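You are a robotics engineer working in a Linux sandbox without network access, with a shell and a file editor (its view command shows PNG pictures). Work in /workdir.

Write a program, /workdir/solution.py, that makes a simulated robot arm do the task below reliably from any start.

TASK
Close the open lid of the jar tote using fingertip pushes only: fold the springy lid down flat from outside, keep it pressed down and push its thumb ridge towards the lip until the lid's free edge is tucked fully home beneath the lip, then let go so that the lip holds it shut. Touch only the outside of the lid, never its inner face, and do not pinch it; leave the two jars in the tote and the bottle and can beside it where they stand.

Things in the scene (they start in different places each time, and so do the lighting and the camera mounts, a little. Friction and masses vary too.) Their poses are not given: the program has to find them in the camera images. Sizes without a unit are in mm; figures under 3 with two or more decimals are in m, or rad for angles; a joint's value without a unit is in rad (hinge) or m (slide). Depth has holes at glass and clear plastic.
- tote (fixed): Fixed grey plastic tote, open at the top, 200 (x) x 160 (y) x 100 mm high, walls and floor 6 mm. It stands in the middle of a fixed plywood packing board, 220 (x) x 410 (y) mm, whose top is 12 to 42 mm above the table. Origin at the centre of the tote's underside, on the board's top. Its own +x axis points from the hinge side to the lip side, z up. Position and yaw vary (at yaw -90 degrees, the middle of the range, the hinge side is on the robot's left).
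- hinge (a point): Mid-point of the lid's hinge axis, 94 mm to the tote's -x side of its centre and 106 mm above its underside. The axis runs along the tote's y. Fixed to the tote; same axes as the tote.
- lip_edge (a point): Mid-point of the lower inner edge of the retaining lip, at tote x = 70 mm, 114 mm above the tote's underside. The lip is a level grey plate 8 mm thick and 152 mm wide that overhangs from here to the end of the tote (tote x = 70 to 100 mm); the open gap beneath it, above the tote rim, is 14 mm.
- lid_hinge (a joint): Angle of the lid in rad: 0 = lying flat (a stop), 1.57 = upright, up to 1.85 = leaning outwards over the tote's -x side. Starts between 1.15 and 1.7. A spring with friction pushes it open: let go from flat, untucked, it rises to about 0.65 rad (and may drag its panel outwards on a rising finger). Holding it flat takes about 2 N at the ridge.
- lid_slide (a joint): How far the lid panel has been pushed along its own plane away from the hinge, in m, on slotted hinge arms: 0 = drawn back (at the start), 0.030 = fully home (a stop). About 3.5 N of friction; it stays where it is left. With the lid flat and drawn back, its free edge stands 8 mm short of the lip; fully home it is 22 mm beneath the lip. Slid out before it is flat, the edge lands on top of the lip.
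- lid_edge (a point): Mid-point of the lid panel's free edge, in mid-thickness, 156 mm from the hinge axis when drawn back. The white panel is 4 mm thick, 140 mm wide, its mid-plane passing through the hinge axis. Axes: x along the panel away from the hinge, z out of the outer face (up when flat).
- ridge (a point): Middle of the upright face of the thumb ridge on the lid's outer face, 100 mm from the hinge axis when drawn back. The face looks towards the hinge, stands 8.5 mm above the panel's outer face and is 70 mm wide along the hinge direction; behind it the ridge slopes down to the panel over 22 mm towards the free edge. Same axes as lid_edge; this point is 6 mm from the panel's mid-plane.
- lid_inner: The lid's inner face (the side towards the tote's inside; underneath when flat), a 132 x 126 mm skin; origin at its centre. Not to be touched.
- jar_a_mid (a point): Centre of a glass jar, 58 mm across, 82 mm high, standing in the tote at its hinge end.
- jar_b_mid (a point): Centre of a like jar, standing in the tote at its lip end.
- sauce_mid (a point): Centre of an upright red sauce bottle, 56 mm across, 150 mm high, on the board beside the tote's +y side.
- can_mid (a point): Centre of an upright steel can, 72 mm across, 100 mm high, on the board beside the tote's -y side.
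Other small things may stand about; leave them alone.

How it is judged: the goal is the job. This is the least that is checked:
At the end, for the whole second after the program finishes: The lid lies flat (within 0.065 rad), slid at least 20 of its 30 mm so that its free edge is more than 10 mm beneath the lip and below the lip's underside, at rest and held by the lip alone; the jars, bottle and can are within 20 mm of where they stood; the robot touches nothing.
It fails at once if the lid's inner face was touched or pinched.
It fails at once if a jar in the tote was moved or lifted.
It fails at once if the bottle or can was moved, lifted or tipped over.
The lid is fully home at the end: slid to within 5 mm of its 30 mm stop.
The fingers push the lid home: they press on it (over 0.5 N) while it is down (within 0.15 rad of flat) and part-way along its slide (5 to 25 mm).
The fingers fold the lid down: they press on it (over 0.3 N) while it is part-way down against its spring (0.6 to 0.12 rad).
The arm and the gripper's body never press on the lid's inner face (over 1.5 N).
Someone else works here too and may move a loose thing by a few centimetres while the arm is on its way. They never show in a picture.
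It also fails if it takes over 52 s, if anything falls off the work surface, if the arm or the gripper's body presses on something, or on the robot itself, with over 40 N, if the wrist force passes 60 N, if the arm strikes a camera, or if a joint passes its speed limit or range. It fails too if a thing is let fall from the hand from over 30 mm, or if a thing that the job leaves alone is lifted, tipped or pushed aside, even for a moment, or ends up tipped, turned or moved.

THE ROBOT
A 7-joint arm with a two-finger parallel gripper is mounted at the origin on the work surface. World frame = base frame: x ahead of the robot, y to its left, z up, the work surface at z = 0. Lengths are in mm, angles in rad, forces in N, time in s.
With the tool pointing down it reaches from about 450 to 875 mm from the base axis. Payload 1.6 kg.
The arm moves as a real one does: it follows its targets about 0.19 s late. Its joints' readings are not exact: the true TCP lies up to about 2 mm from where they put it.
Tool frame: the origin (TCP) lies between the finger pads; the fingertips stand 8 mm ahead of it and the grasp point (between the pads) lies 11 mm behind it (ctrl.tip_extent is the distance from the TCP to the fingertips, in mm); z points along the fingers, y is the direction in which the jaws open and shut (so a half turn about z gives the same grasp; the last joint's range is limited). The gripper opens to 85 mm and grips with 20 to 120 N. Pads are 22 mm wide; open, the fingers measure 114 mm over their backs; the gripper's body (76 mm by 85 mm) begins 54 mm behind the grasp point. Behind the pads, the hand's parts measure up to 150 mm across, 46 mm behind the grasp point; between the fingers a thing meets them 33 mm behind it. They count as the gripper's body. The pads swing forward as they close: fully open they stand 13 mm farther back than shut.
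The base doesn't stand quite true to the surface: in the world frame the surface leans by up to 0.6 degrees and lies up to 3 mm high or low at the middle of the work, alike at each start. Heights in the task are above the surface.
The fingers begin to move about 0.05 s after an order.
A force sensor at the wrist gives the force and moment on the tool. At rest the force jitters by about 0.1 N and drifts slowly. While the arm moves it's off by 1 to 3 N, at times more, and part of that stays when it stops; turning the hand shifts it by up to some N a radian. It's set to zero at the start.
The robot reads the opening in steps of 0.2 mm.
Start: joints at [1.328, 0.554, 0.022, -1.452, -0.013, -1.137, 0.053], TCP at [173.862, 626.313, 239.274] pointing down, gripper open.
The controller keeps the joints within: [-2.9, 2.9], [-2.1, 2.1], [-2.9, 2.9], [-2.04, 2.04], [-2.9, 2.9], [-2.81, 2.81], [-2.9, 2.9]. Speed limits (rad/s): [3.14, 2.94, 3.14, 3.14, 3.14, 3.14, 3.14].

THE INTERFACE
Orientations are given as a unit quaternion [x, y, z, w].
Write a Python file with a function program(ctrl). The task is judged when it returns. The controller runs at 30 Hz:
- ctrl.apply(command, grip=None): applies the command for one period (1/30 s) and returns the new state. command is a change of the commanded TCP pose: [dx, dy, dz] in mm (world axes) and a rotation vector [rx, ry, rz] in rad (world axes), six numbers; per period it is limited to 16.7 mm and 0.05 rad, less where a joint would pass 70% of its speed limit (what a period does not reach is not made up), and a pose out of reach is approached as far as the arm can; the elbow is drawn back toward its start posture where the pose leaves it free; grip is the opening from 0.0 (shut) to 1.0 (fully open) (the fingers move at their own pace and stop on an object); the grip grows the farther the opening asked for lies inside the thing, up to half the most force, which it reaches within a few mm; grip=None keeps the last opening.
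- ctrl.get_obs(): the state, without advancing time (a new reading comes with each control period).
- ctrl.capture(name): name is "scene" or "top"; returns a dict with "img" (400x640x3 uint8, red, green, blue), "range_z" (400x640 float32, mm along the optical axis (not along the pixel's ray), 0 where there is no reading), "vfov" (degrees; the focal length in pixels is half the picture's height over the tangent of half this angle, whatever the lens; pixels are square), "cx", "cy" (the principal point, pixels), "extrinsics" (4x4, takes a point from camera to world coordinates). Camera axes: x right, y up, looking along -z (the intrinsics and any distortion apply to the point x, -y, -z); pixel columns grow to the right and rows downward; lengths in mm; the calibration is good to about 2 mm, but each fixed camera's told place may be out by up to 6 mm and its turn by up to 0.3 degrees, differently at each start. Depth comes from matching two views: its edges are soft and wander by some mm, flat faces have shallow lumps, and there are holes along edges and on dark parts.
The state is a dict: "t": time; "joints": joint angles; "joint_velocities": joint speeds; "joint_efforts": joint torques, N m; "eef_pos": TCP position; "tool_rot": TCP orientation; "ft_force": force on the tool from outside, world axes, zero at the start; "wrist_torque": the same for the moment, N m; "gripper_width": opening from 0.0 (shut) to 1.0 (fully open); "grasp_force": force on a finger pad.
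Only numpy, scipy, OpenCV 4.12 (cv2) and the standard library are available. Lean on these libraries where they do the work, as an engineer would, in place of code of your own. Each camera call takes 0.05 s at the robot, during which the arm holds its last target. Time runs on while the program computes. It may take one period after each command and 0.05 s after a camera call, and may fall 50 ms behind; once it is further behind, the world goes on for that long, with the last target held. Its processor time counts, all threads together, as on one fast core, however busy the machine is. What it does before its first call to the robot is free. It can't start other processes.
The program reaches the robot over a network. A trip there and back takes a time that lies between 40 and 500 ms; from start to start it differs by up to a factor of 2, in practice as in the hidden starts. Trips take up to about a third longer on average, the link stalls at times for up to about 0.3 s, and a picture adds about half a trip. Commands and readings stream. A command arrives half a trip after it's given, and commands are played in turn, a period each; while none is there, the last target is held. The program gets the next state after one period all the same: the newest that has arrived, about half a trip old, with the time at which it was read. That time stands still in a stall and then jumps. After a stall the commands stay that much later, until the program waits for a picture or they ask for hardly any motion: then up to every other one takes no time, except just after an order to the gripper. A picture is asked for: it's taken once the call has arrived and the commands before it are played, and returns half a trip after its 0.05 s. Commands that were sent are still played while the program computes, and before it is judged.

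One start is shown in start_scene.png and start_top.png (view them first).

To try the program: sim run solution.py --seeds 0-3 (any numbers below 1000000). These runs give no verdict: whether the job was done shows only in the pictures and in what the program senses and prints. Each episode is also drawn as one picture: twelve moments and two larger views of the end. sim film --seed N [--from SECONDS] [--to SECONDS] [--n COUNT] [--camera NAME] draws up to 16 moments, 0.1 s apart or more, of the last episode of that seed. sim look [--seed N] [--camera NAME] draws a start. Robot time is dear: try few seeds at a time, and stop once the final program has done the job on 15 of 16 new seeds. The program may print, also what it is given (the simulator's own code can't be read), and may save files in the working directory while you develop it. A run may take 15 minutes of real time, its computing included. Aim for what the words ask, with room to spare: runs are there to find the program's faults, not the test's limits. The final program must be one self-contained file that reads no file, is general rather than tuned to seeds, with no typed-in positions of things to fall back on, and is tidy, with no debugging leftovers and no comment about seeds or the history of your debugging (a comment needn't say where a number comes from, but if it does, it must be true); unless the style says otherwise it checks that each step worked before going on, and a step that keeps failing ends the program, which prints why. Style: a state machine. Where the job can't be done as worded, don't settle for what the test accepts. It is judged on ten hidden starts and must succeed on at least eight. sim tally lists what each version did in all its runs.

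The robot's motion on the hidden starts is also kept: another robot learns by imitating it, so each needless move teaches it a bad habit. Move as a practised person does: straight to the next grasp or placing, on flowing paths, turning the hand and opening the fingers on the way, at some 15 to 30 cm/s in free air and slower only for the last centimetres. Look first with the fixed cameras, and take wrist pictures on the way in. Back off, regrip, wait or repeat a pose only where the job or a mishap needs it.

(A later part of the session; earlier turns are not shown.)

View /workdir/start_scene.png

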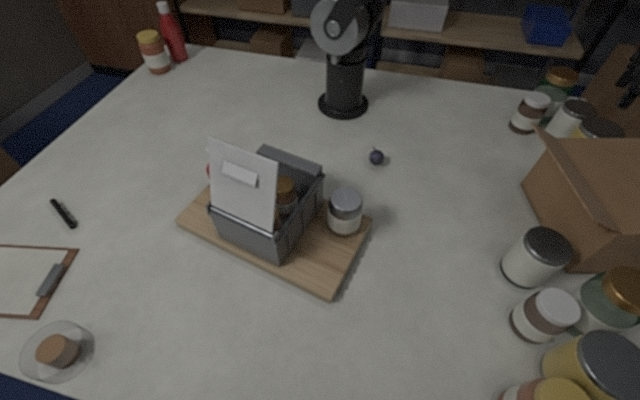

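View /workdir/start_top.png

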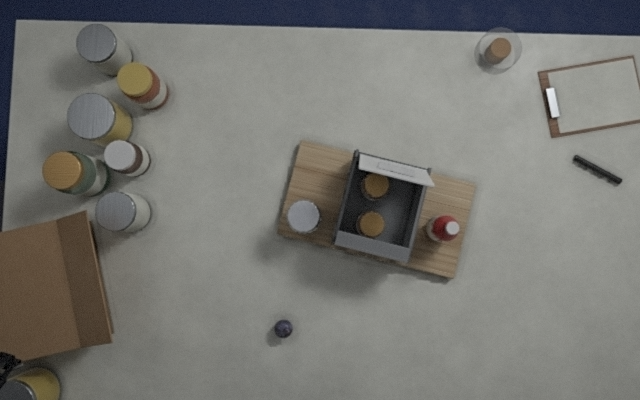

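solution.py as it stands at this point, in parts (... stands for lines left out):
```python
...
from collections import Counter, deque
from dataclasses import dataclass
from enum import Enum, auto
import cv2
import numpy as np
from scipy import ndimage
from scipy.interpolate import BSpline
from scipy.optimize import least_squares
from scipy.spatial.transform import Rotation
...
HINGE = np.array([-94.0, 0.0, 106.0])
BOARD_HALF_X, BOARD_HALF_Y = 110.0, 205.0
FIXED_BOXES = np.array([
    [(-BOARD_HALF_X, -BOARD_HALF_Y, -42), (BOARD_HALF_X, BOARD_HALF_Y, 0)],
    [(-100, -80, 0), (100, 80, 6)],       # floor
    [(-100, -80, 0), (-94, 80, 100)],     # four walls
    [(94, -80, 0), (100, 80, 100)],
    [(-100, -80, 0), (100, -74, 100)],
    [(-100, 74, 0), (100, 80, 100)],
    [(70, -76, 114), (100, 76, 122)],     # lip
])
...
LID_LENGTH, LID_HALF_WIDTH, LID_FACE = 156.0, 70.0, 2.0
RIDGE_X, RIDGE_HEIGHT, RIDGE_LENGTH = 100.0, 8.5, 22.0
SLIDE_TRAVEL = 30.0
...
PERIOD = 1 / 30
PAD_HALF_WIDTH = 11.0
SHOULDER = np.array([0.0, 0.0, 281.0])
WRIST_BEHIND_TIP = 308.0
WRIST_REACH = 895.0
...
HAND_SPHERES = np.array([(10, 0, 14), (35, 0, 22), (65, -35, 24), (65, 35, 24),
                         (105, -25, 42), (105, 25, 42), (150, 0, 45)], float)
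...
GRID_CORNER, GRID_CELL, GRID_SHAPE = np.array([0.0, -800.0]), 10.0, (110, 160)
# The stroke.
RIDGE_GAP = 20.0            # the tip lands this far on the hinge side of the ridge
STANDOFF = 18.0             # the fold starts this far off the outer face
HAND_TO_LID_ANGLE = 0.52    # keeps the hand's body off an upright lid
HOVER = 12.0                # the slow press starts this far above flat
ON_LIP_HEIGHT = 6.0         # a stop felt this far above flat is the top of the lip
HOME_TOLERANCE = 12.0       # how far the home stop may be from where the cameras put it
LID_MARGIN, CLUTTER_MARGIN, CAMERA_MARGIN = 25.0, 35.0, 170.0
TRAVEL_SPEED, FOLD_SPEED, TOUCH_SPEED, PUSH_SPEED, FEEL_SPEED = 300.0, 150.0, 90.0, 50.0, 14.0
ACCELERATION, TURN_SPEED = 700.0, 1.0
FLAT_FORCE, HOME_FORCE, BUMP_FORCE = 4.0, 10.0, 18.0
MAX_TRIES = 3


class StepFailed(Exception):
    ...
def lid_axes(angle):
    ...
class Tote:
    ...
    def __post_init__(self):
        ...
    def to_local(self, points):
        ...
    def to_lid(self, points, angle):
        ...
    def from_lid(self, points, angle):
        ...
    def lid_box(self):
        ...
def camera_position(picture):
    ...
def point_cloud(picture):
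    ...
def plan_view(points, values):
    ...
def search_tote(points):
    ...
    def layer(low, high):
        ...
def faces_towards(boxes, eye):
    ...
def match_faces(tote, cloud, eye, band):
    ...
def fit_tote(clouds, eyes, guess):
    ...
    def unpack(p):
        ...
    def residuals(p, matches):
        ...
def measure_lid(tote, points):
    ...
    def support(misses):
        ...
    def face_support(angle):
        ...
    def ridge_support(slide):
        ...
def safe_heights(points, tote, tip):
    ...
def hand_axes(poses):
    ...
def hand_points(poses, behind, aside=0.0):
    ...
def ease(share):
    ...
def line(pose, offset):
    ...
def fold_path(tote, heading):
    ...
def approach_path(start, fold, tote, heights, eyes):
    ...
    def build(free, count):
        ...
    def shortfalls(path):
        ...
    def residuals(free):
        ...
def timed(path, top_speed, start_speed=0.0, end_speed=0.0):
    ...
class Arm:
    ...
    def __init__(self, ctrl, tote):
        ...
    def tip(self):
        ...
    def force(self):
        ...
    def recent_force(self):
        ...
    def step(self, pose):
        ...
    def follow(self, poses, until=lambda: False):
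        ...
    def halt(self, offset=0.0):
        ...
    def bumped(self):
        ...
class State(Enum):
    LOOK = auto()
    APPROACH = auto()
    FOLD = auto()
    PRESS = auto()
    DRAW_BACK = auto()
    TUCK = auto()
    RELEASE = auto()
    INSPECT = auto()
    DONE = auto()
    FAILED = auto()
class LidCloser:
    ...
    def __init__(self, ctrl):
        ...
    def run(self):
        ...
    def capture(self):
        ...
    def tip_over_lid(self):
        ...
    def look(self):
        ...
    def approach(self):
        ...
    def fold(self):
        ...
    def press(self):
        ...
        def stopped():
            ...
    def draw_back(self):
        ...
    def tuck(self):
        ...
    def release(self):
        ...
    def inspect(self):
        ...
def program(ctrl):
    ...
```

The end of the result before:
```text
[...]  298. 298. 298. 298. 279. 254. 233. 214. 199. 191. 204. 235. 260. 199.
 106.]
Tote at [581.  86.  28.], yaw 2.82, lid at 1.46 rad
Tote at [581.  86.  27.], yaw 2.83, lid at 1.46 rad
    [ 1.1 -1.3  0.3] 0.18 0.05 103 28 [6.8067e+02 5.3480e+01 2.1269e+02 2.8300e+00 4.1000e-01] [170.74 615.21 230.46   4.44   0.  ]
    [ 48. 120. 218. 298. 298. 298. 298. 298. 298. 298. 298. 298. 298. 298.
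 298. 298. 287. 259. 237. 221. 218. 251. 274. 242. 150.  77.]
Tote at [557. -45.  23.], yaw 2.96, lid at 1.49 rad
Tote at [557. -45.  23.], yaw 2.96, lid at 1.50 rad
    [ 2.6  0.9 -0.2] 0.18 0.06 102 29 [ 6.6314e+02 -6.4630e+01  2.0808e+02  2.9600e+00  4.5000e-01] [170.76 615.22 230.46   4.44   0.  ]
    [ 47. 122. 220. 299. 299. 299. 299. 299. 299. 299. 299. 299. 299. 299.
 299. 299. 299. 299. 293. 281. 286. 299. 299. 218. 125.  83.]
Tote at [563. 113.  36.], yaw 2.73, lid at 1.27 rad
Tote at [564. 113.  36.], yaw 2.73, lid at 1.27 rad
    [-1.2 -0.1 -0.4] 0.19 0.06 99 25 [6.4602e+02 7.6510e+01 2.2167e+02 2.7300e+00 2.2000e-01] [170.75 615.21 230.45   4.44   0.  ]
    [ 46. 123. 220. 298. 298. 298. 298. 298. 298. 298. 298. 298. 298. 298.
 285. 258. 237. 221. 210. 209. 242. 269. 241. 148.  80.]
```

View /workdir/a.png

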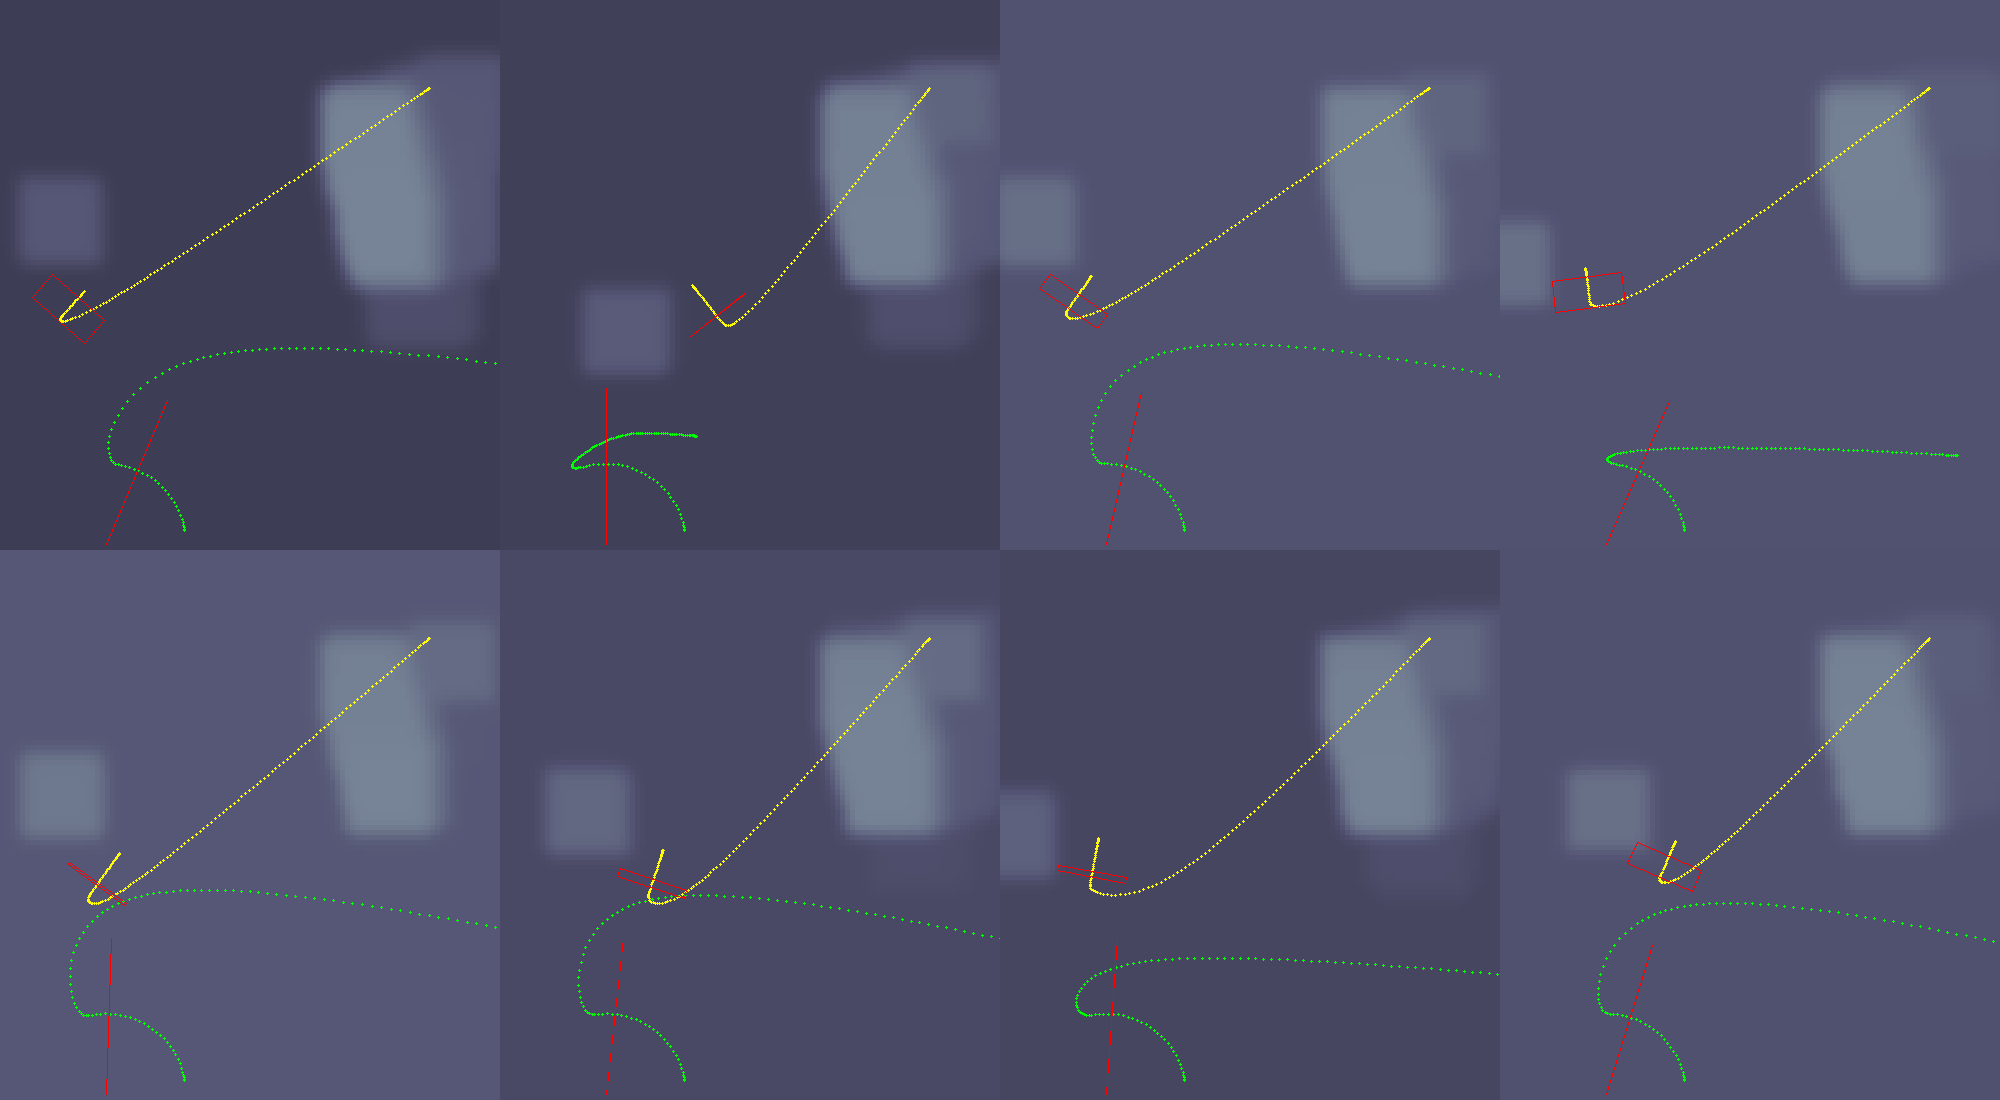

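```bash
cd /workdir; sed -i 's/= 25.0, 35.0, 170.0/= 35.0, 55.0, 170.0/' solution.py
cat > tail.txt <<'E'

import pickle
class Rec:
    def __init__(s,c): s.c=c;s.tip_extent=c.tip_extent;s.log=[];s.pics=[];s.m=None
    def get_obs(s): return s.c.get_obs()
    def capture(s,n): p=s.c.capture(n);s.pics.append(p);return p
    def apply(s,c,grip=None):
        import sys
        f=sys._getframe()
        while f.f_back.f_code.co_name!='run': f=f.f_back
        o=s.c.apply(c,grip=grip);s.log.append((f.f_code.co_name,s.m.arm.pose.copy(),o));return o
def program(ctrl):
    cv2.setNumThreads(1)
    r=Rec(ctrl);m=r.m=LidCloser(r)
    lk=m.look
    def look():
        s=lk();r.a0=m.tote.lid_angle;inject(m);return s
    m.look=look
    m.run();name='data/r_%d.pkl'%int(m.eyes[0][0]*1000)
    tips=np.array([o['eef_pos']+Rotation.from_quat(o['tool_rot']).apply(m.arm.tip_in_tool) for _,_,o in r.log])
    pickle.dump(dict(log=r.log,pics=r.pics,tote=(m.tote.origin,m.tote.yaw,r.a0),tips=tips,shifts=m.shifts),open(name,'wb'))
    g=[];cam=[]
    for n,_,o in r.log:
        R=Rotation.from_quat(o['tool_rot']);cam.append(np.linalg.norm(o['eef_pos']+R.apply([0,0,-300])-m.eyes[1]))
        if n=='approach' and len(g)==len(cam)-1:
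            c=m.tote.to_lid(o['eef_pos']+R.apply(np.c_[0*HAND_SPHERES[:,0],HAND_SPHERES[:,1],8-HAND_SPHERES[:,0]]),r.a0)
            g.append((np.linalg.norm(c-np.clip(c,(0,-70,-2),(156,70,2)),axis=1)-HAND_SPHERES[:,2]).min())
    P=np.vstack([point_cloud(p) for p in r.pics[:2]]);P=P[(P[:,1]>300)&(P[:,2]>120)&(np.linalg.norm(P[:,:2]-tips[0,:2],axis=1)>100)&(P[:,2]<260)]
    print(name,'lid gap',round(min(g)),'cam',round(min(cam)),'clutter',round(min(np.linalg.norm(P-t,axis=1).min() for t in tips[:70])),'q4max',round(max(o['joints'][3] for _,_,o in r.log),2))
def inject(m): pass
E
cat > show.py <<'E'
import sys,pickle
from solution import *
np.set_printoptions(suppress=True,linewidth=200)
d=pickle.load(open(sys.argv[1],'rb'));t=Tote(*d['tote']);st=int(sys.argv[2])
for i,((n,p,o),tip) in enumerate(zip(d['log'],d['tips'])):
    if i%(12 if n=='approach' else st)==0: print(n,round(o['t'],2),t.to_lid(p[:3],0).round(1),t.to_lid(tip,0).round(1),(o['ft_force']@t.axes).round(1))
E
cat solution.py tail.txt > dev.py; sim run dev.py --seeds 0-1; python3 show.py data/r_456238.pkl 1;python3 show.py data/r_438701.pkl 2
```

```text
seed 0: ran (10.27 s, 0.21 s of it while the program computed)
  peaks (forces smoothed over 0.04 s; joint_speed as a share of its limit): {'wrist_N': 16.41, 'joint_speed': 0.2}
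  printed:
    Tote at [566. -65.  13.], yaw 2.42, lid at 1.17 rad
    Lid stopped +0.5 mm from where flat was expected
    Ridge stopped -1.7 mm from where home was expected
    Lid seen at 0.045 rad, slid 31.0 mm
    Done: the lid is shut.
    data/r_456238.pkl lid gap 35 cam 346 clutter 69 q4max -1.25
seed 1: ran (9.67 s, 0.25 s of it while the program computed)
  peaks (forces smoothed over 0.04 s; joint_speed as a share of its limit): {'wrist_N': 15.43, 'joint_speed': 0.45}
  printed:
    Tote at [554. 130.  17.], yaw 3.81, lid at 1.56 rad
    Lid stopped -0.5 mm from where flat was expected
    Ridge stopped +0.2 mm from where home was expected
    Lid seen at 0.030 rad, slid 29.5 mm
    Done: the lid is shut.
    data/r_438701.pkl lid gap 34 cam 280 clutter 58 q4max -0.85
seed 0 drawn, picture: /workdir/pics/film_11_0.png
seed 1 drawn, picture: /workdir/pics/film_11_1.png
2 run
approach 0.46 [ 840.6 -248.5  111. ] [ 840.6 -248.5  111. ] [-0.1  0.1  0. ]
approach 0.86 [ 788.6 -235.5  125.7] [ 826.3 -244.5  115.2] [-0.2  0.4 -0.5]
approach 1.26 [ 676.1 -207.4  152.9] [ 732.1 -222.6  141.9] [ 0.5  0.1 -0. ]
approach 1.66 [ 562.2 -178.8  174.8] [ 619.  -194.7  166.1] [-0.6 -0.6  0.5]
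approach 2.06 [ 447.6 -149.6  191.7] [ 504.9 -165.6  185.4] [-1.7 -1.   0.1]
approach 2.46 [ 332.5 -119.8  203.7] [ 390.5 -134.8  200. ] [-2.8 -0.8 -0.7]
approach 2.86 [220.6 -89.7 209.1] [ 275.9 -104.5  209.3] [-5.6  0.   0.3]
approach 3.27 [127.7 -62.9 203.7] [171.2 -75.1 209.7] [-7.8  1.   0.8]
approach 3.66 [ 47.  -34.9 176.6] [ 87.6 -48.7 196.5] [-8.4  3.7 -0.9]
approach 4.07 [ 1.2 -3.7 96.6] [ 12.  -14.  139.2] [-9.6  5.6  0.3]
fold 4.26 [12.2  0.  79.1] [  2.8  -3.  100.2] [-10.4   5.5  -0.9]
fold 4.29 [15.4 -0.  78.5] [ 3.8 -2.2 95. ] [-9.2  4.9 -1.5]
fold 4.33 [19.3 -0.  77.7] [ 5.3 -1.5 90.8] [-8.7  5.4 -1.6]
fold 4.36 [23.7  0.  76.4] [ 7.  -1.  87.3] [-9.3  5.1 -2.1]
fold 4.39 [28.3 -0.  74.9] [ 9.  -0.7 84.5] [-8.5  4.7 -1.5]
fold 4.43 [32.7  0.  73. ] [11.9 -0.3 81.8] [-9.1  4.7 -1.1]
fold 4.46 [37.  -0.  70.9] [13.8  0.  80.6] [-9.8  4.1 -1.3]
fold 4.49 [41.2 -0.  68.6] [16.7  0.4 79.1] [-9.5  4.4 -1.1]
fold 4.53 [45.3 -0.  66. ] [20.1  0.7 77.7] [-9.4  4.2 -1. ]
fold 4.56 [49.1 -0.  63.2] [23.8  0.8 76.3] [-9.1  3.9 -1.5]
fold 4.59 [52.8  0.  60.1] [27.8  0.8 74.9] [-9.4  4.7 -1.2]
fold 4.62 [56.3  0.  56.8] [31.6  0.8 73.2] [-11.1   4.8  -0.2]
fold 4.66 [59.6 -0.  53.3] [35.6  0.6 71.4] [-11.3   5.4  -0.9]
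fold 4.69 [62.7  0.  49.7] [39.6  0.4 69.3] [-10.5   6.7   0.3]
fold 4.73 [65.6 -0.  45.8] [44.8 -0.1 66.2] [-10.7   5.7   0.5]
fold 4.76 [68.2 -0.  41.8] [47.8 -0.3 64.2] [-10.4   6.2   0.1]
fold 4.79 [70.6  0.  37.6] [51.5 -0.5 61.3] [-9.8  6.  -0.4]
fold 4.83 [72.7 -0.  33.3] [55.  -0.6 58.2] [-10.4   5.6  -0.5]
fold 4.86 [74.6  0.  28.9] [58.3 -0.7 54.9] [-11.1   6.1   0. ]
fold 4.89 [76.1 -0.  24.8] [61.4 -0.7 51.4] [-10.5   5.7   0.8]
fold 4.92 [77.1 -0.  21.3] [64.2 -0.7 47.7] [-10.3   5.3   0.9]
fold 4.96 [77.9  0.  18.4] [66.8 -0.7 43.9] [-10.2   5.5   0.9]
fold 4.99 [78.4 -0.  16.2] [69.1 -0.5 40. ] [-10.3   4.1   1.2]
fold 5.03 [78.6  0.  14.8] [71.6 -0.3 35.2] [-10.4   4.    0.3]
press 5.06 [78.8  0.  13.9] [72.9 -0.4 32.6] [-10.9   4.6   0.3]
press 5.09 [78.8  0.  13.5] [74.2 -0.4 29.4] [-10.1   4.7  -0.2]
press 5.12 [78.8  0.  13. ] [75.2 -0.4 26.4] [-10.2   5.2   0.1]
press 5.16 [78.8  0.  12.6] [76.1 -0.5 23.8] [-10.7   6.2  -0.1]
press 5.19 [78.8  0.  12.1] [77.1 -0.7 21.5] [-11.1   6.3   1. ]
press 5.22 [78.8  0.  11.6] [77.8 -0.9 19.6] [-11.4   5.4   1.2]
press 5.26 [78.8  0.  11.2] [78.3 -1.  17.9] [-11.1   5.9   1.3]
press 5.29 [78.8  0.  10.7] [78.6 -1.  16.6] [-10.9   5.6   0.9]
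press 5.33 [78.8  0.  10.2] [78.8 -1.  15.6] [-10.    5.5   0.5]
press 5.36 [78.8  0.   9.8] [78.9 -0.9 14.7] [-9.7  5.4  1.6]
press 5.39 [78.8  0.   9.3] [79.  -0.9 13.9] [-9.4  5.1  1.4]
press 5.42 [78.8  0.   8.9] [79.1 -0.9 13.3] [-9.3  5.5  1.5]
press 5.46 [78.8  0.   8.4] [79.2 -0.9 12.6] [-9.1  5.5  1.8]
press 5.49 [78.8  0.   7.9] [79.3 -0.9 12.1] [-9.1  5.3  1.9]
press 5.53 [78.8  0.   7.5] [79.3 -0.8 11.5] [-8.8  5.2  2. ]
press 5.56 [78.8  0.   7. ] [79.4 -0.8 10.9] [-8.4  4.8  2. ]
press 5.59 [78.8  0.   6.6] [79.4 -0.8 10.4] [-7.7  5.   1.9]
press 5.63 [78.8  0.   6.1] [79.5 -0.8  9.8] [-7.3  4.8  1.8]
press 5.66 [78.8  0.   5.6] [79.5 -0.8  9.4] [-7.6  4.6  1.9]
press 5.69 [78.8  0.   5.2] [79.6 -0.7  8.9] [-7.5  4.8  2. ]
press 5.72 [78.8  0.   4.7] [79.6 -0.7  8.4] [-7.8  4.6  2.2]
press 5.76 [78.8  0.   4.3] [79.6 -0.7  7.9] [-7.3  4.6  2. ]
press 5.79 [78.8  0.   3.8] [79.5 -0.7  7.5] [-7.4  4.6  2.1]
press 5.83 [78.8  0.   3.3] [79.4 -0.7  7. ] [-7.2  4.5  1.9]
press 5.87 [78.8  0.   2.9] [79.4 -0.7  6.4] [-7.4  4.3  2. ]
press 5.89 [78.8  0.   2.4] [79.3 -0.7  6. ] [-7.5  4.5  2.1]
press 5.92 [78.8  0.   2. ] [79.3 -0.6  5.5] [-7.5  4.3  2.2]
press 5.96 [78.8  0.   1.5] [79.3 -0.6  5. ] [-7.4  4.3  2. ]
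press 5.99 [78.8  0.   1. ] [79.2 -0.6  4.6] [-7.1  3.9  2.1]
press 6.03 [78.8  0.   0.6] [79.2 -0.6  4.1] [-6.8  4.1  2.1]
press 6.06 [78.8  0.   0.1] [79.2 -0.6  3.6] [-6.8  4.   2.2]
press 6.09 [78.8  0.  -0.3] [79.2 -0.6  3.2] [-6.5  3.9  2.1]
press 6.12 [78.8  0.  -0.8] [79.2 -0.6  2.8] [-5.8  4.1  5. ]
press 6.16 [78.8  0.  -1.3] [79.2 -0.6  2.5] [-5.1  4.3  7.5]
press 6.19 [78.8  0.  -1.7] [79.2 -0.6  2.2] [-4.8  4.5  9.6]
tuck 6.22 [79.2 -0.6  3.5] [79.1 -0.6  1.9] [-4.3  4.9 11.7]
tuck 6.26 [79.8 -0.6  3.5] [79.1 -0.7  1.6] [-3.5  4.9 13.7]
tuck 6.3 [80.7 -0.6  3.5] [79.2 -0.7  1.3] [-3.3  4.9 15.8]
tuck 6.33 [82.3 -0.6  3.5] [79.1 -0.7  1.3] [-2.5  5.1 15.9]
tuck 6.36 [83.9 -0.6  3.5] [79.1 -0.8  1.6] [-3.6  5.4 13.6]
tuck 6.39 [85.6 -0.6  3.5] [79.2 -0.8  2. ] [-5.8  5.6 10.5]
tuck 6.43 [87.2 -0.6  3.5] [79.3 -0.8  2.6] [-9.7  5.5  6.1]
tuck 6.46 [88.9 -0.6  3.5] [79.3 -0.8  2.9] [-11.7   5.3   3.7]
tuck 6.5 [90.5 -0.6  3.5] [80.  -0.7  3.2] [-11.    4.9   1.8]
tuck 6.53 [92.2 -0.6  3.5] [81.  -0.5  3.2] [-11.1   4.9   1.5]
tuck 6.56 [93.8 -0.6  3.5] [82.6 -0.1  3.2] [-10.9   5.5   1.7]
tuck 6.6 [95.5 -0.6  3.5] [84.6  0.2  3.2] [-11.    5.    1.4]
tuck 6.62 [97.1 -0.6  3.5] [86.   0.3  3.3] [-10.2   4.9   1.4]
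tuck 6.67 [98.8 -0.6  3.5] [88.5  0.5  3.3] [-10.4   4.3   0.7]
tuck 6.69 [100.4  -0.6   3.5] [89.9  0.4  3.4] [-10.6   4.    0.8]
tuck 6.72 [102.1  -0.6   3.5] [91.8  0.3  3.5] [-10.2   4.6   0.9]
tuck 6.76 [103.7  -0.6   3.5] [93.5  0.1  3.7] [-9.7  5.2  0.8]
tuck 6.79 [105.4  -0.6   3.5] [95.2 -0.1  3.8] [-9.8  5.2  0.6]
tuck 6.83 [107.   -0.6   3.5] [97.  -0.3  3.9] [-10.3   4.6   0.7]
tuck 6.86 [108.7  -0.6   3.5] [98.6 -0.5  4. ] [-12.5   4.8   0.4]
tuck 6.89 [110.3  -0.6   3.5] [99.7 -0.7  4.2] [-12.8   5.3   1. ]
tuck 6.92 [112.   -0.6   3.5] [101.1  -0.7   4.4] [-12.4   5.6   0.8]
tuck 6.96 [113.6  -0.6   3.5] [102.7  -0.6   4.4] [-12.7   6.    0.5]
tuck 6.99 [115.3  -0.6   3.5] [104.5  -0.7   4.5] [-12.9   5.5   0.2]
tuck 7.03 [116.9  -0.6   3.5] [106.3  -0.7   4.5] [-13.2   5.8   0.1]
tuck 7.06 [118.3  -0.6   3.5] [108.1  -0.8   4.4] [-12.5   5.8   0.9]
tuck 7.09 [119.6  -0.6   3.5] [109.8  -0.8   4.4] [-12.2   5.6   1.1]
tuck 7.12 [120.8  -0.6   3.5] [111.6  -0.8   4.4] [-12.2   5.6   1.6]
tuck 7.17 [121.8  -0.6   3.5] [113.7  -0.9   4.4] [-12.5   5.2   1.7]
tuck 7.19 [122.7  -0.6   3.5] [114.9  -0.9   4.4] [-12.5   5.5   1. ]
tuck 7.22 [123.5  -0.6   3.5] [116.5  -0.9   4.4] [-12.7   5.6   0.7]
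tuck 7.26 [124.2  -0.6   3.5] [117.9  -1.    4.5] [-12.5   5.7   0.4]
tuck 7.29 [124.8  -0.6   3.5] [119.2  -1.    4.5] [-12.6   6.4   0.5]
tuck 7.33 [125.4  -0.6   3.5] [120.4  -1.    4.5] [-12.9   5.9   0.6]
tuck 7.36 [125.9  -0.6   3.5] [121.5  -1.    4.5] [-12.7   6.    0.9]
tuck 7.4 [126.4  -0.6   3.5] [122.6  -1.1   4.4] [-12.6   6.    1.1]
tuck 7.42 [126.9  -0.6   3.5] [123.3  -1.    4.4] [-12.4   6.1   0.5]
tuck 7.46 [127.4  -0.6   3.5] [124.   -1.1   4.4] [-12.6   5.9   0.5]
tuck 7.49 [127.8  -0.6   3.5] [124.7  -1.    4.4] [-12.6   5.8   1. ]
tuck 7.53 [128.3  -0.6   3.5] [125.3  -1.1   4.3] [-12.7   5.5   0.7]
tuck 7.56 [128.7  -0.6   3.5] [125.9  -1.1   4.3] [-12.6   5.5   0.7]
tuck 7.59 [129.2  -0.6   3.5] [126.4  -1.1   4.3] [-12.7   5.6   0.5]
tuck 7.62 [129.7  -0.6   3.5] [126.9  -1.1   4.3] [-12.6   5.6   0.2]
tuck 7.66 [130.1  -0.6   3.5] [127.4  -1.1   4.3] [-12.7   5.7   0.6]
tuck 7.69 [130.6  -0.6   3.5] [127.9  -1.    4.2] [-12.5   5.6   0.7]
tuck 7.72 [131.   -0.6   3.5] [128.3  -1.1   4.3] [-14.7   5.8  -0.5]
tuck 7.77 [131.5  -0.6   3.5] [128.3  -1.2   4.4] [-15.4   5.6  -0.3]
tuck 7.79 [132.   -0.6   3.5] [128.3  -1.2   4.4] [-16.3   5.7  -0.4]
tuck 7.83 [132.4  -0.6   3.5] [128.3  -1.2   4.6] [-17.3   5.9  -0.5]
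tuck 7.86 [132.9  -0.6   3.5] [128.3  -1.2   4.7] [-18.6   5.9  -0.1]
release 7.89 [127.3  -1.2   4.6] [128.3  -1.2   4.8] [-19.4   5.8  -0.3]
release 7.93 [127.   -1.2   5.3] [128.3  -1.3   4.9] [-20.6   5.8  -0.6]
release 7.96 [126.7  -1.2   6. ] [128.3  -1.3   5. ] [-20.8   6.4  -0.8]
release 8.0 [126.1  -1.2   7.6] [128.3  -1.4   5.2] [-19.4   6.8  -0.5]
release 8.03 [125.1  -1.2  10. ] [128.3  -1.5   5.3] [-18.6   7.   -0.9]
release 8.07 [124.   -1.2  13.1] [128.2  -1.6   5.8] [-16.5   7.   -0.4]
release 8.09 [122.5  -1.2  16.8] [128.2  -1.6   6.1] [-15.5   6.9  -0.1]
release 8.12 [120.8  -1.2  21.2] [128.1  -1.6   6.7] [-14.1   7.2  -0.4]
release 8.16 [118.8  -1.2  26.3] [128.   -1.5   7.6] [-13.    7.3  -1.9]
release 8.19 [116.6  -1.2  32.1] [127.9  -1.6   8.9] [-10.6   5.3  -2.3]
release 8.22 [114.   -1.2  38.6] [127.8  -1.8  10.9] [-8.   4.9 -0.4]
release 8.27 [111.3  -1.2  45.7] [126.7  -2.2  14.8] [-8.6  4.5 -1.1]
release 8.29 [108.3  -1.2  53.4] [125.4  -2.4  17.8] [-9.2  4.4 -1.1]
release 8.32 [105.5  -1.2  60.5] [123.3  -2.6  22.4] [-10.    5.7   0.1]
release 8.36 [103.   -1.2  67. ] [121.   -2.8  27.7] [-9.6  5.9 -0.6]
release 8.39 [100.7  -1.2  72.8] [118.6  -2.8  33.6] [-9.   4.9  0.1]
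release 8.43 [98.8 -1.2 77.9] [116.   -2.9  39.9] [-9.2  5.1  0.2]
release 8.46 [97.  -1.2 82.3] [113.3  -3.   46.6] [-8.7  5.2  0.1]
release 8.5 [95.6 -1.2 86. ] [109.8  -3.1  54.9] [-8.9  4.5  0. ]
release 8.53 [94.4 -1.2 89.1] [107.9  -3.2  59.7] [-8.4  4.2 -0.5]
release 8.56 [93.5 -1.2 91.5] [105.4  -3.3  65.9] [-9.5  5.3  0.3]
release 8.59 [92.8 -1.2 93.1] [103.2  -3.3  71.5] [-9.4  4.8 -0.4]
release 8.63 [92.6 -1.2 93.8] [100.7  -3.3  77.7] [-10.1   5.4  -0.3]
release 8.66 [92.3 -1.2 94.6] [99.5 -3.3 80.9] [-10.1   5.8  -0.3]
release 8.69 [92.3 -1.2 94.6] [98.  -3.2 84.6] [-9.3  5.   0.4]
approach 0.46 [  92.3 -618.4  107.7] [  92.3 -618.4  107.7] [ 0.1 -0.  -0.1]
approach 0.85 [  76.9 -566.8  120.9] [  87.8 -605.   111.9] [ 0.5 -0.8 -0.4]
approach 1.25 [  44.4 -453.1  133.5] [  59.2 -510.6  131. ] [-0.1 -0.2  0.4]
approach 1.65 [  13.5 -337.9  129.3] [  28.8 -397.7  135.5] [-0.1 -1.2 -0.2]
approach 2.05 [ -14.2 -222.6  114.9] [   1.7 -289.8  126.8] [ 0.7 -0.4  0.1]
approach 2.45 [ -34.6 -106.9   94.1] [ -23.7 -175.6  110. ] [2.2 0.1 0.4]
approach 2.86 [-31.9  -9.2  76.7] [-37.7 -56.   88.4] [-0.3 -0.3  0.1]
fold 3.05 [-16.    0.   78.4] [-32.4 -14.9  76.4] [ 0.7  0.6 -0.4]
fold 3.12 [-7.3  0.  79.7] [-28.2  -6.9  74. ] [-0.5  0.5  0.3]
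fold 3.18 [ 2.5 -0.  80. ] [-23.6  -2.3  74.4] [-0.2 -0.1  0.4]
fold 3.25 [12.2 -0.  79.1] [-17.8  -1.   76.2] [-0.9 -0.9 -0.2]
fold 3.32 [21.8  0.  77. ] [-11.1  -0.6  77.4] [-0.1 -1.1  0.4]
fold 3.38 [31.   0.  73.8] [-2.9 -0.6 78.2] [ 0.8 -0.3  0.5]
fold 3.45 [39.8  0.  69.4] [ 5.9 -0.5 78.5] [-1.2 -0.9  0.2]
fold 3.52 [48.  0. 64.] [16.1 -0.4 77.9] [ 0.6 -2.1 -0.3]
fold 3.58 [55.4  0.  57.7] [24.  -0.3 76.4] [ 0.3 -1.1 -1. ]
fold 3.65 [62.1  0.  50.5] [32.9 -0.3 73.5] [-0.1 -1.1 -0.8]
fold 3.73 [67.8 -0.  42.5] [42.3 -0.3 68.9] [-0.9 -0.8 -0.6]
fold 3.78 [72.5 -0.  34. ] [49.2 -0.2 64.4] [-0.4 -0.9  1.2]
fold 3.85 [76.  -0.  25.2] [56.5 -0.2 58.3] [ 0.6 -0.6  0.6]
fold 3.92 [77.8 -0.  18.6] [63.8 -0.1 50.5] [ 2.7 -1.4  0.7]
fold 3.98 [78.6  0.  15. ] [68.7  0.  43.8] [ 2.8 -1.9  1.5]
press 4.06 [78.8 -0.  13.5] [73.8  0.4 35. ] [ 2.1 -2.3  1.6]
press 4.12 [78.8 -0.  12.6] [76.5  0.5 28.8] [ 2.6 -1.7  2. ]
press 4.18 [78.8 -0.  11.6] [78.1  0.6 23.6] [ 3.7 -1.6  1.8]
press 4.26 [78.8 -0.  10.7] [78.5  0.6 19.4] [ 3.9 -0.6  2.1]
press 4.33 [78.8 -0.   9.8] [78.4  0.5 16.5] [ 3.8 -0.8  1.9]
press 4.38 [78.8 -0.   8.9] [78.4  0.3 14.7] [ 3.6 -0.7  2. ]
press 4.45 [78.8 -0.   7.9] [78.3  0.1 13. ] [3.9 0.2 2. ]
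press 4.52 [78.8 -0.   7. ] [78.2 -0.1 11.7] [3.5 0.3 2. ]
press 4.58 [78.8 -0.   6.1] [78.3 -0.1 10.6] [3.7 0.2 2.3]
press 4.65 [78.8 -0.   5.2] [78.3 -0.2  9.5] [3.9 0.4 2.3]
press 4.72 [78.8 -0.   4.3] [78.4 -0.2  8.5] [ 3.8 -0.   2. ]
press 4.78 [78.8 -0.   3.3] [78.4 -0.2  7.5] [ 3.8 -0.   2.1]
press 4.85 [78.8 -0.   2.4] [78.4 -0.3  6.6] [3.7 0.2 2.6]
press 4.92 [78.8 -0.   1.5] [78.5 -0.3  5.6] [ 4.2 -0.1  2.1]
press 4.98 [78.8 -0.   0.6] [78.4 -0.3  4.6] [4.7 0.2 2.4]
press 5.06 [78.8 -0.  -0.3] [78.5 -0.3  3.6] [ 4.4 -0.4  2.2]
press 5.12 [78.8 -0.  -1.3] [78.5 -0.3  2.8] [ 4.1 -0.2  2.5]
press 5.18 [78.8 -0.  -2.2] [78.5 -0.3  1.9] [ 4.5 -0.5  4.2]
press 5.25 [78.8 -0.  -3.1] [78.5 -0.2  1.2] [ 5.4 -1.4  8.4]
tuck 5.32 [79.2 -0.2  2.5] [78.5 -0.1  0.8] [ 6.5 -1.9 12.4]
tuck 5.38 [81.6 -0.2  2.5] [78.5 -0.   0.3] [ 7.1 -2.2 15. ]
tuck 5.45 [85.  -0.2  2.5] [78.5 -0.1  0.5] [ 7.  -2.  13.4]
tuck 5.52 [88.3 -0.2  2.5] [78.5 -0.2  1.3] [ 2.8 -0.9  7.5]
tuck 5.58 [91.6 -0.2  2.5] [78.8 -0.3  2. ] [-0.8 -0.1  2.3]
tuck 5.66 [94.9 -0.2  2.5] [82.2 -0.9  2. ] [-0.  -0.7  1.7]
tuck 5.72 [98.2 -0.2  2.5] [85.3 -1.3  2.1] [ 1.1 -1.   0.6]
tuck 5.78 [101.6  -0.2   2.5] [89.  -1.6  2.2] [ 1.2 -0.7  0.5]
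tuck 5.85 [104.9  -0.2   2.5] [92.3 -1.8  2.5] [ 1.5 -1.   0.6]
tuck 5.92 [108.2  -0.2   2.5] [95.7 -1.6  2.8] [ 1.4 -1.8  0.5]
tuck 5.98 [111.5  -0.2   2.5] [99.2 -1.2  3. ] [ 2.7 -1.3  0.5]
tuck 6.05 [114.8  -0.2   2.5] [101.7  -0.8   3.2] [-1.9 -1.2  0.8]
tuck 6.12 [118.   -0.2   2.5] [105.3  -0.9   3.4] [-1.8 -2.1  0.1]
tuck 6.18 [120.5  -0.2   2.5] [108.4  -0.8   3.4] [-1.5 -2.1  0.5]
tuck 6.25 [122.5  -0.2   2.5] [112.1  -0.6   3.4] [-1.7 -2.8  1.2]
tuck 6.32 [124.1  -0.2   2.5] [115.4  -0.6   3.5] [-1.3 -2.7  0.6]
tuck 6.38 [125.3  -0.2   2.5] [118.2  -0.6   3.5] [-1.1 -2.6  0.8]
tuck 6.45 [126.3  -0.2   2.5] [120.5  -0.6   3.5] [-1.7 -2.3  0.7]
tuck 6.52 [127.3  -0.2   2.5] [122.3  -0.5   3.5] [-1.4 -2.1  0.9]
tuck 6.59 [128.2  -0.2   2.5] [124.   -0.5   3.4] [-1.6 -2.3  0.7]
tuck 6.65 [129.1  -0.2   2.5] [125.1  -0.5   3.3] [-1.6 -2.3  1. ]
tuck 6.72 [130.   -0.2   2.5] [126.1  -0.5   3.3] [-1.  -2.3  1. ]
tuck 6.78 [131.   -0.2   2.5] [127.1  -0.5   3.3] [-1.4 -2.6  0.8]
tuck 6.85 [131.9  -0.2   2.5] [128.1  -0.5   3.2] [-1.8 -2.7  0.5]
tuck 6.92 [132.8  -0.2   2.5] [129.1  -0.5   3.3] [-1.5 -2.7  0.6]
tuck 6.98 [133.8  -0.2   2.5] [130.   -0.5   3.3] [-1.7 -2.2  0.9]
tuck 7.05 [134.7  -0.2   2.5] [130.1  -0.4   3.4] [-4.9 -2.1 -0.3]
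tuck 7.12 [135.6  -0.2   2.5] [130.2  -0.3   3.6] [-6.4 -2.8 -0.1]
release 7.18 [129.2  -0.3   3.6] [130.2  -0.2   3.8] [-8.  -2.9 -0.7]
release 7.25 [128.6  -0.3   5. ] [130.2  -0.1   4. ] [-9.9 -2.9 -0.7]
release 7.32 [127.   -0.3   9.1] [130.1  -0.    4.2] [-8.1 -3.2 -0.7]
release 7.38 [124.4  -0.3  15.8] [130.   -0.1   5. ] [-4.3 -3.1 -0.2]
release 7.45 [120.7  -0.3  25.4] [129.9  -0.1   6.2] [-2.  -3.4  0.1]
release 7.52 [115.9  -0.3  37.6] [129.7   0.1   8.3] [ 0.7 -2.  -2.1]
release 7.58 [110.2  -0.3  52.4] [128.8   0.8  13.3] [ 2.9 -1.1 -0.9]
release 7.65 [104.9  -0.3  66. ] [125.1   1.2  21.6] [ 3.3 -0.5 -0.5]
release 7.72 [100.6  -0.3  76.9] [120.3   1.2  32.7] [ 2.3 -0.8  0. ]
release 7.79 [97.5 -0.3 85.1] [114.2   1.3  47.3] [ 3.2 -0.9  0.9]
release 7.85 [95.4 -0.3 90.5] [109.5   1.4  58.8] [ 2.2 -2.   0.2]
release 7.92 [94.4 -0.3 92.9] [104.7   1.5  70.5] [ 3.1 -0.9  1.1]
release 7.98 [94.2 -0.3 93.6] [101.1   1.5  79.9] [ 2.1 -1.1  1.4]
```

View /workdir/pics/film_11_0.png

```bash
cd /workdir; sim film --seed 1 --from 2.6 --to 4.2 --n 12 --camera scene
```

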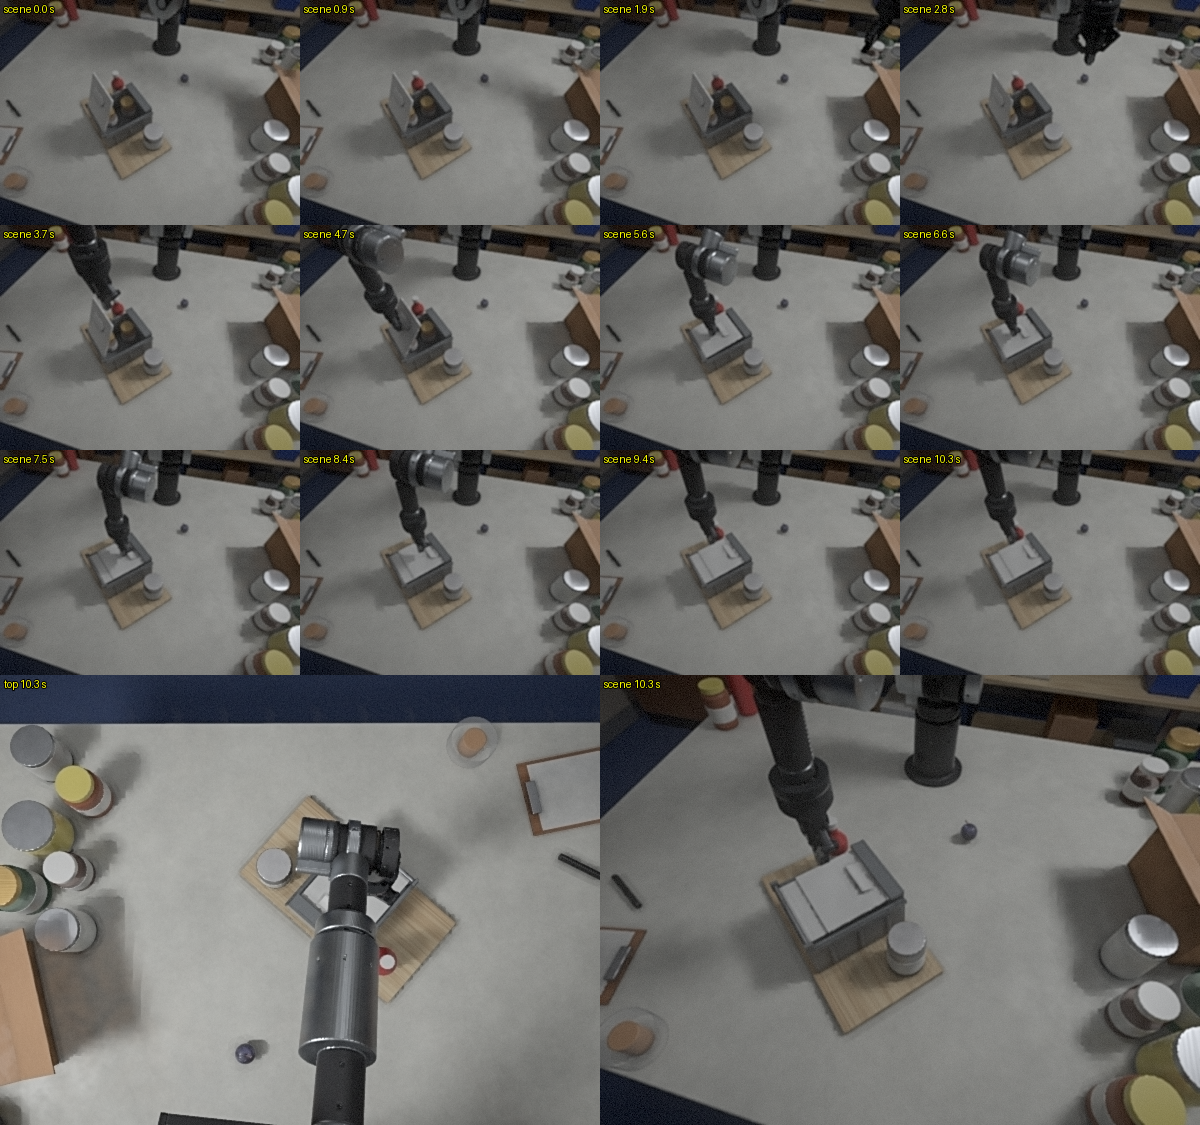

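```text
picture: /workdir/pics/part_0_1.png
```

View /workdir/pics/part_0_1.png

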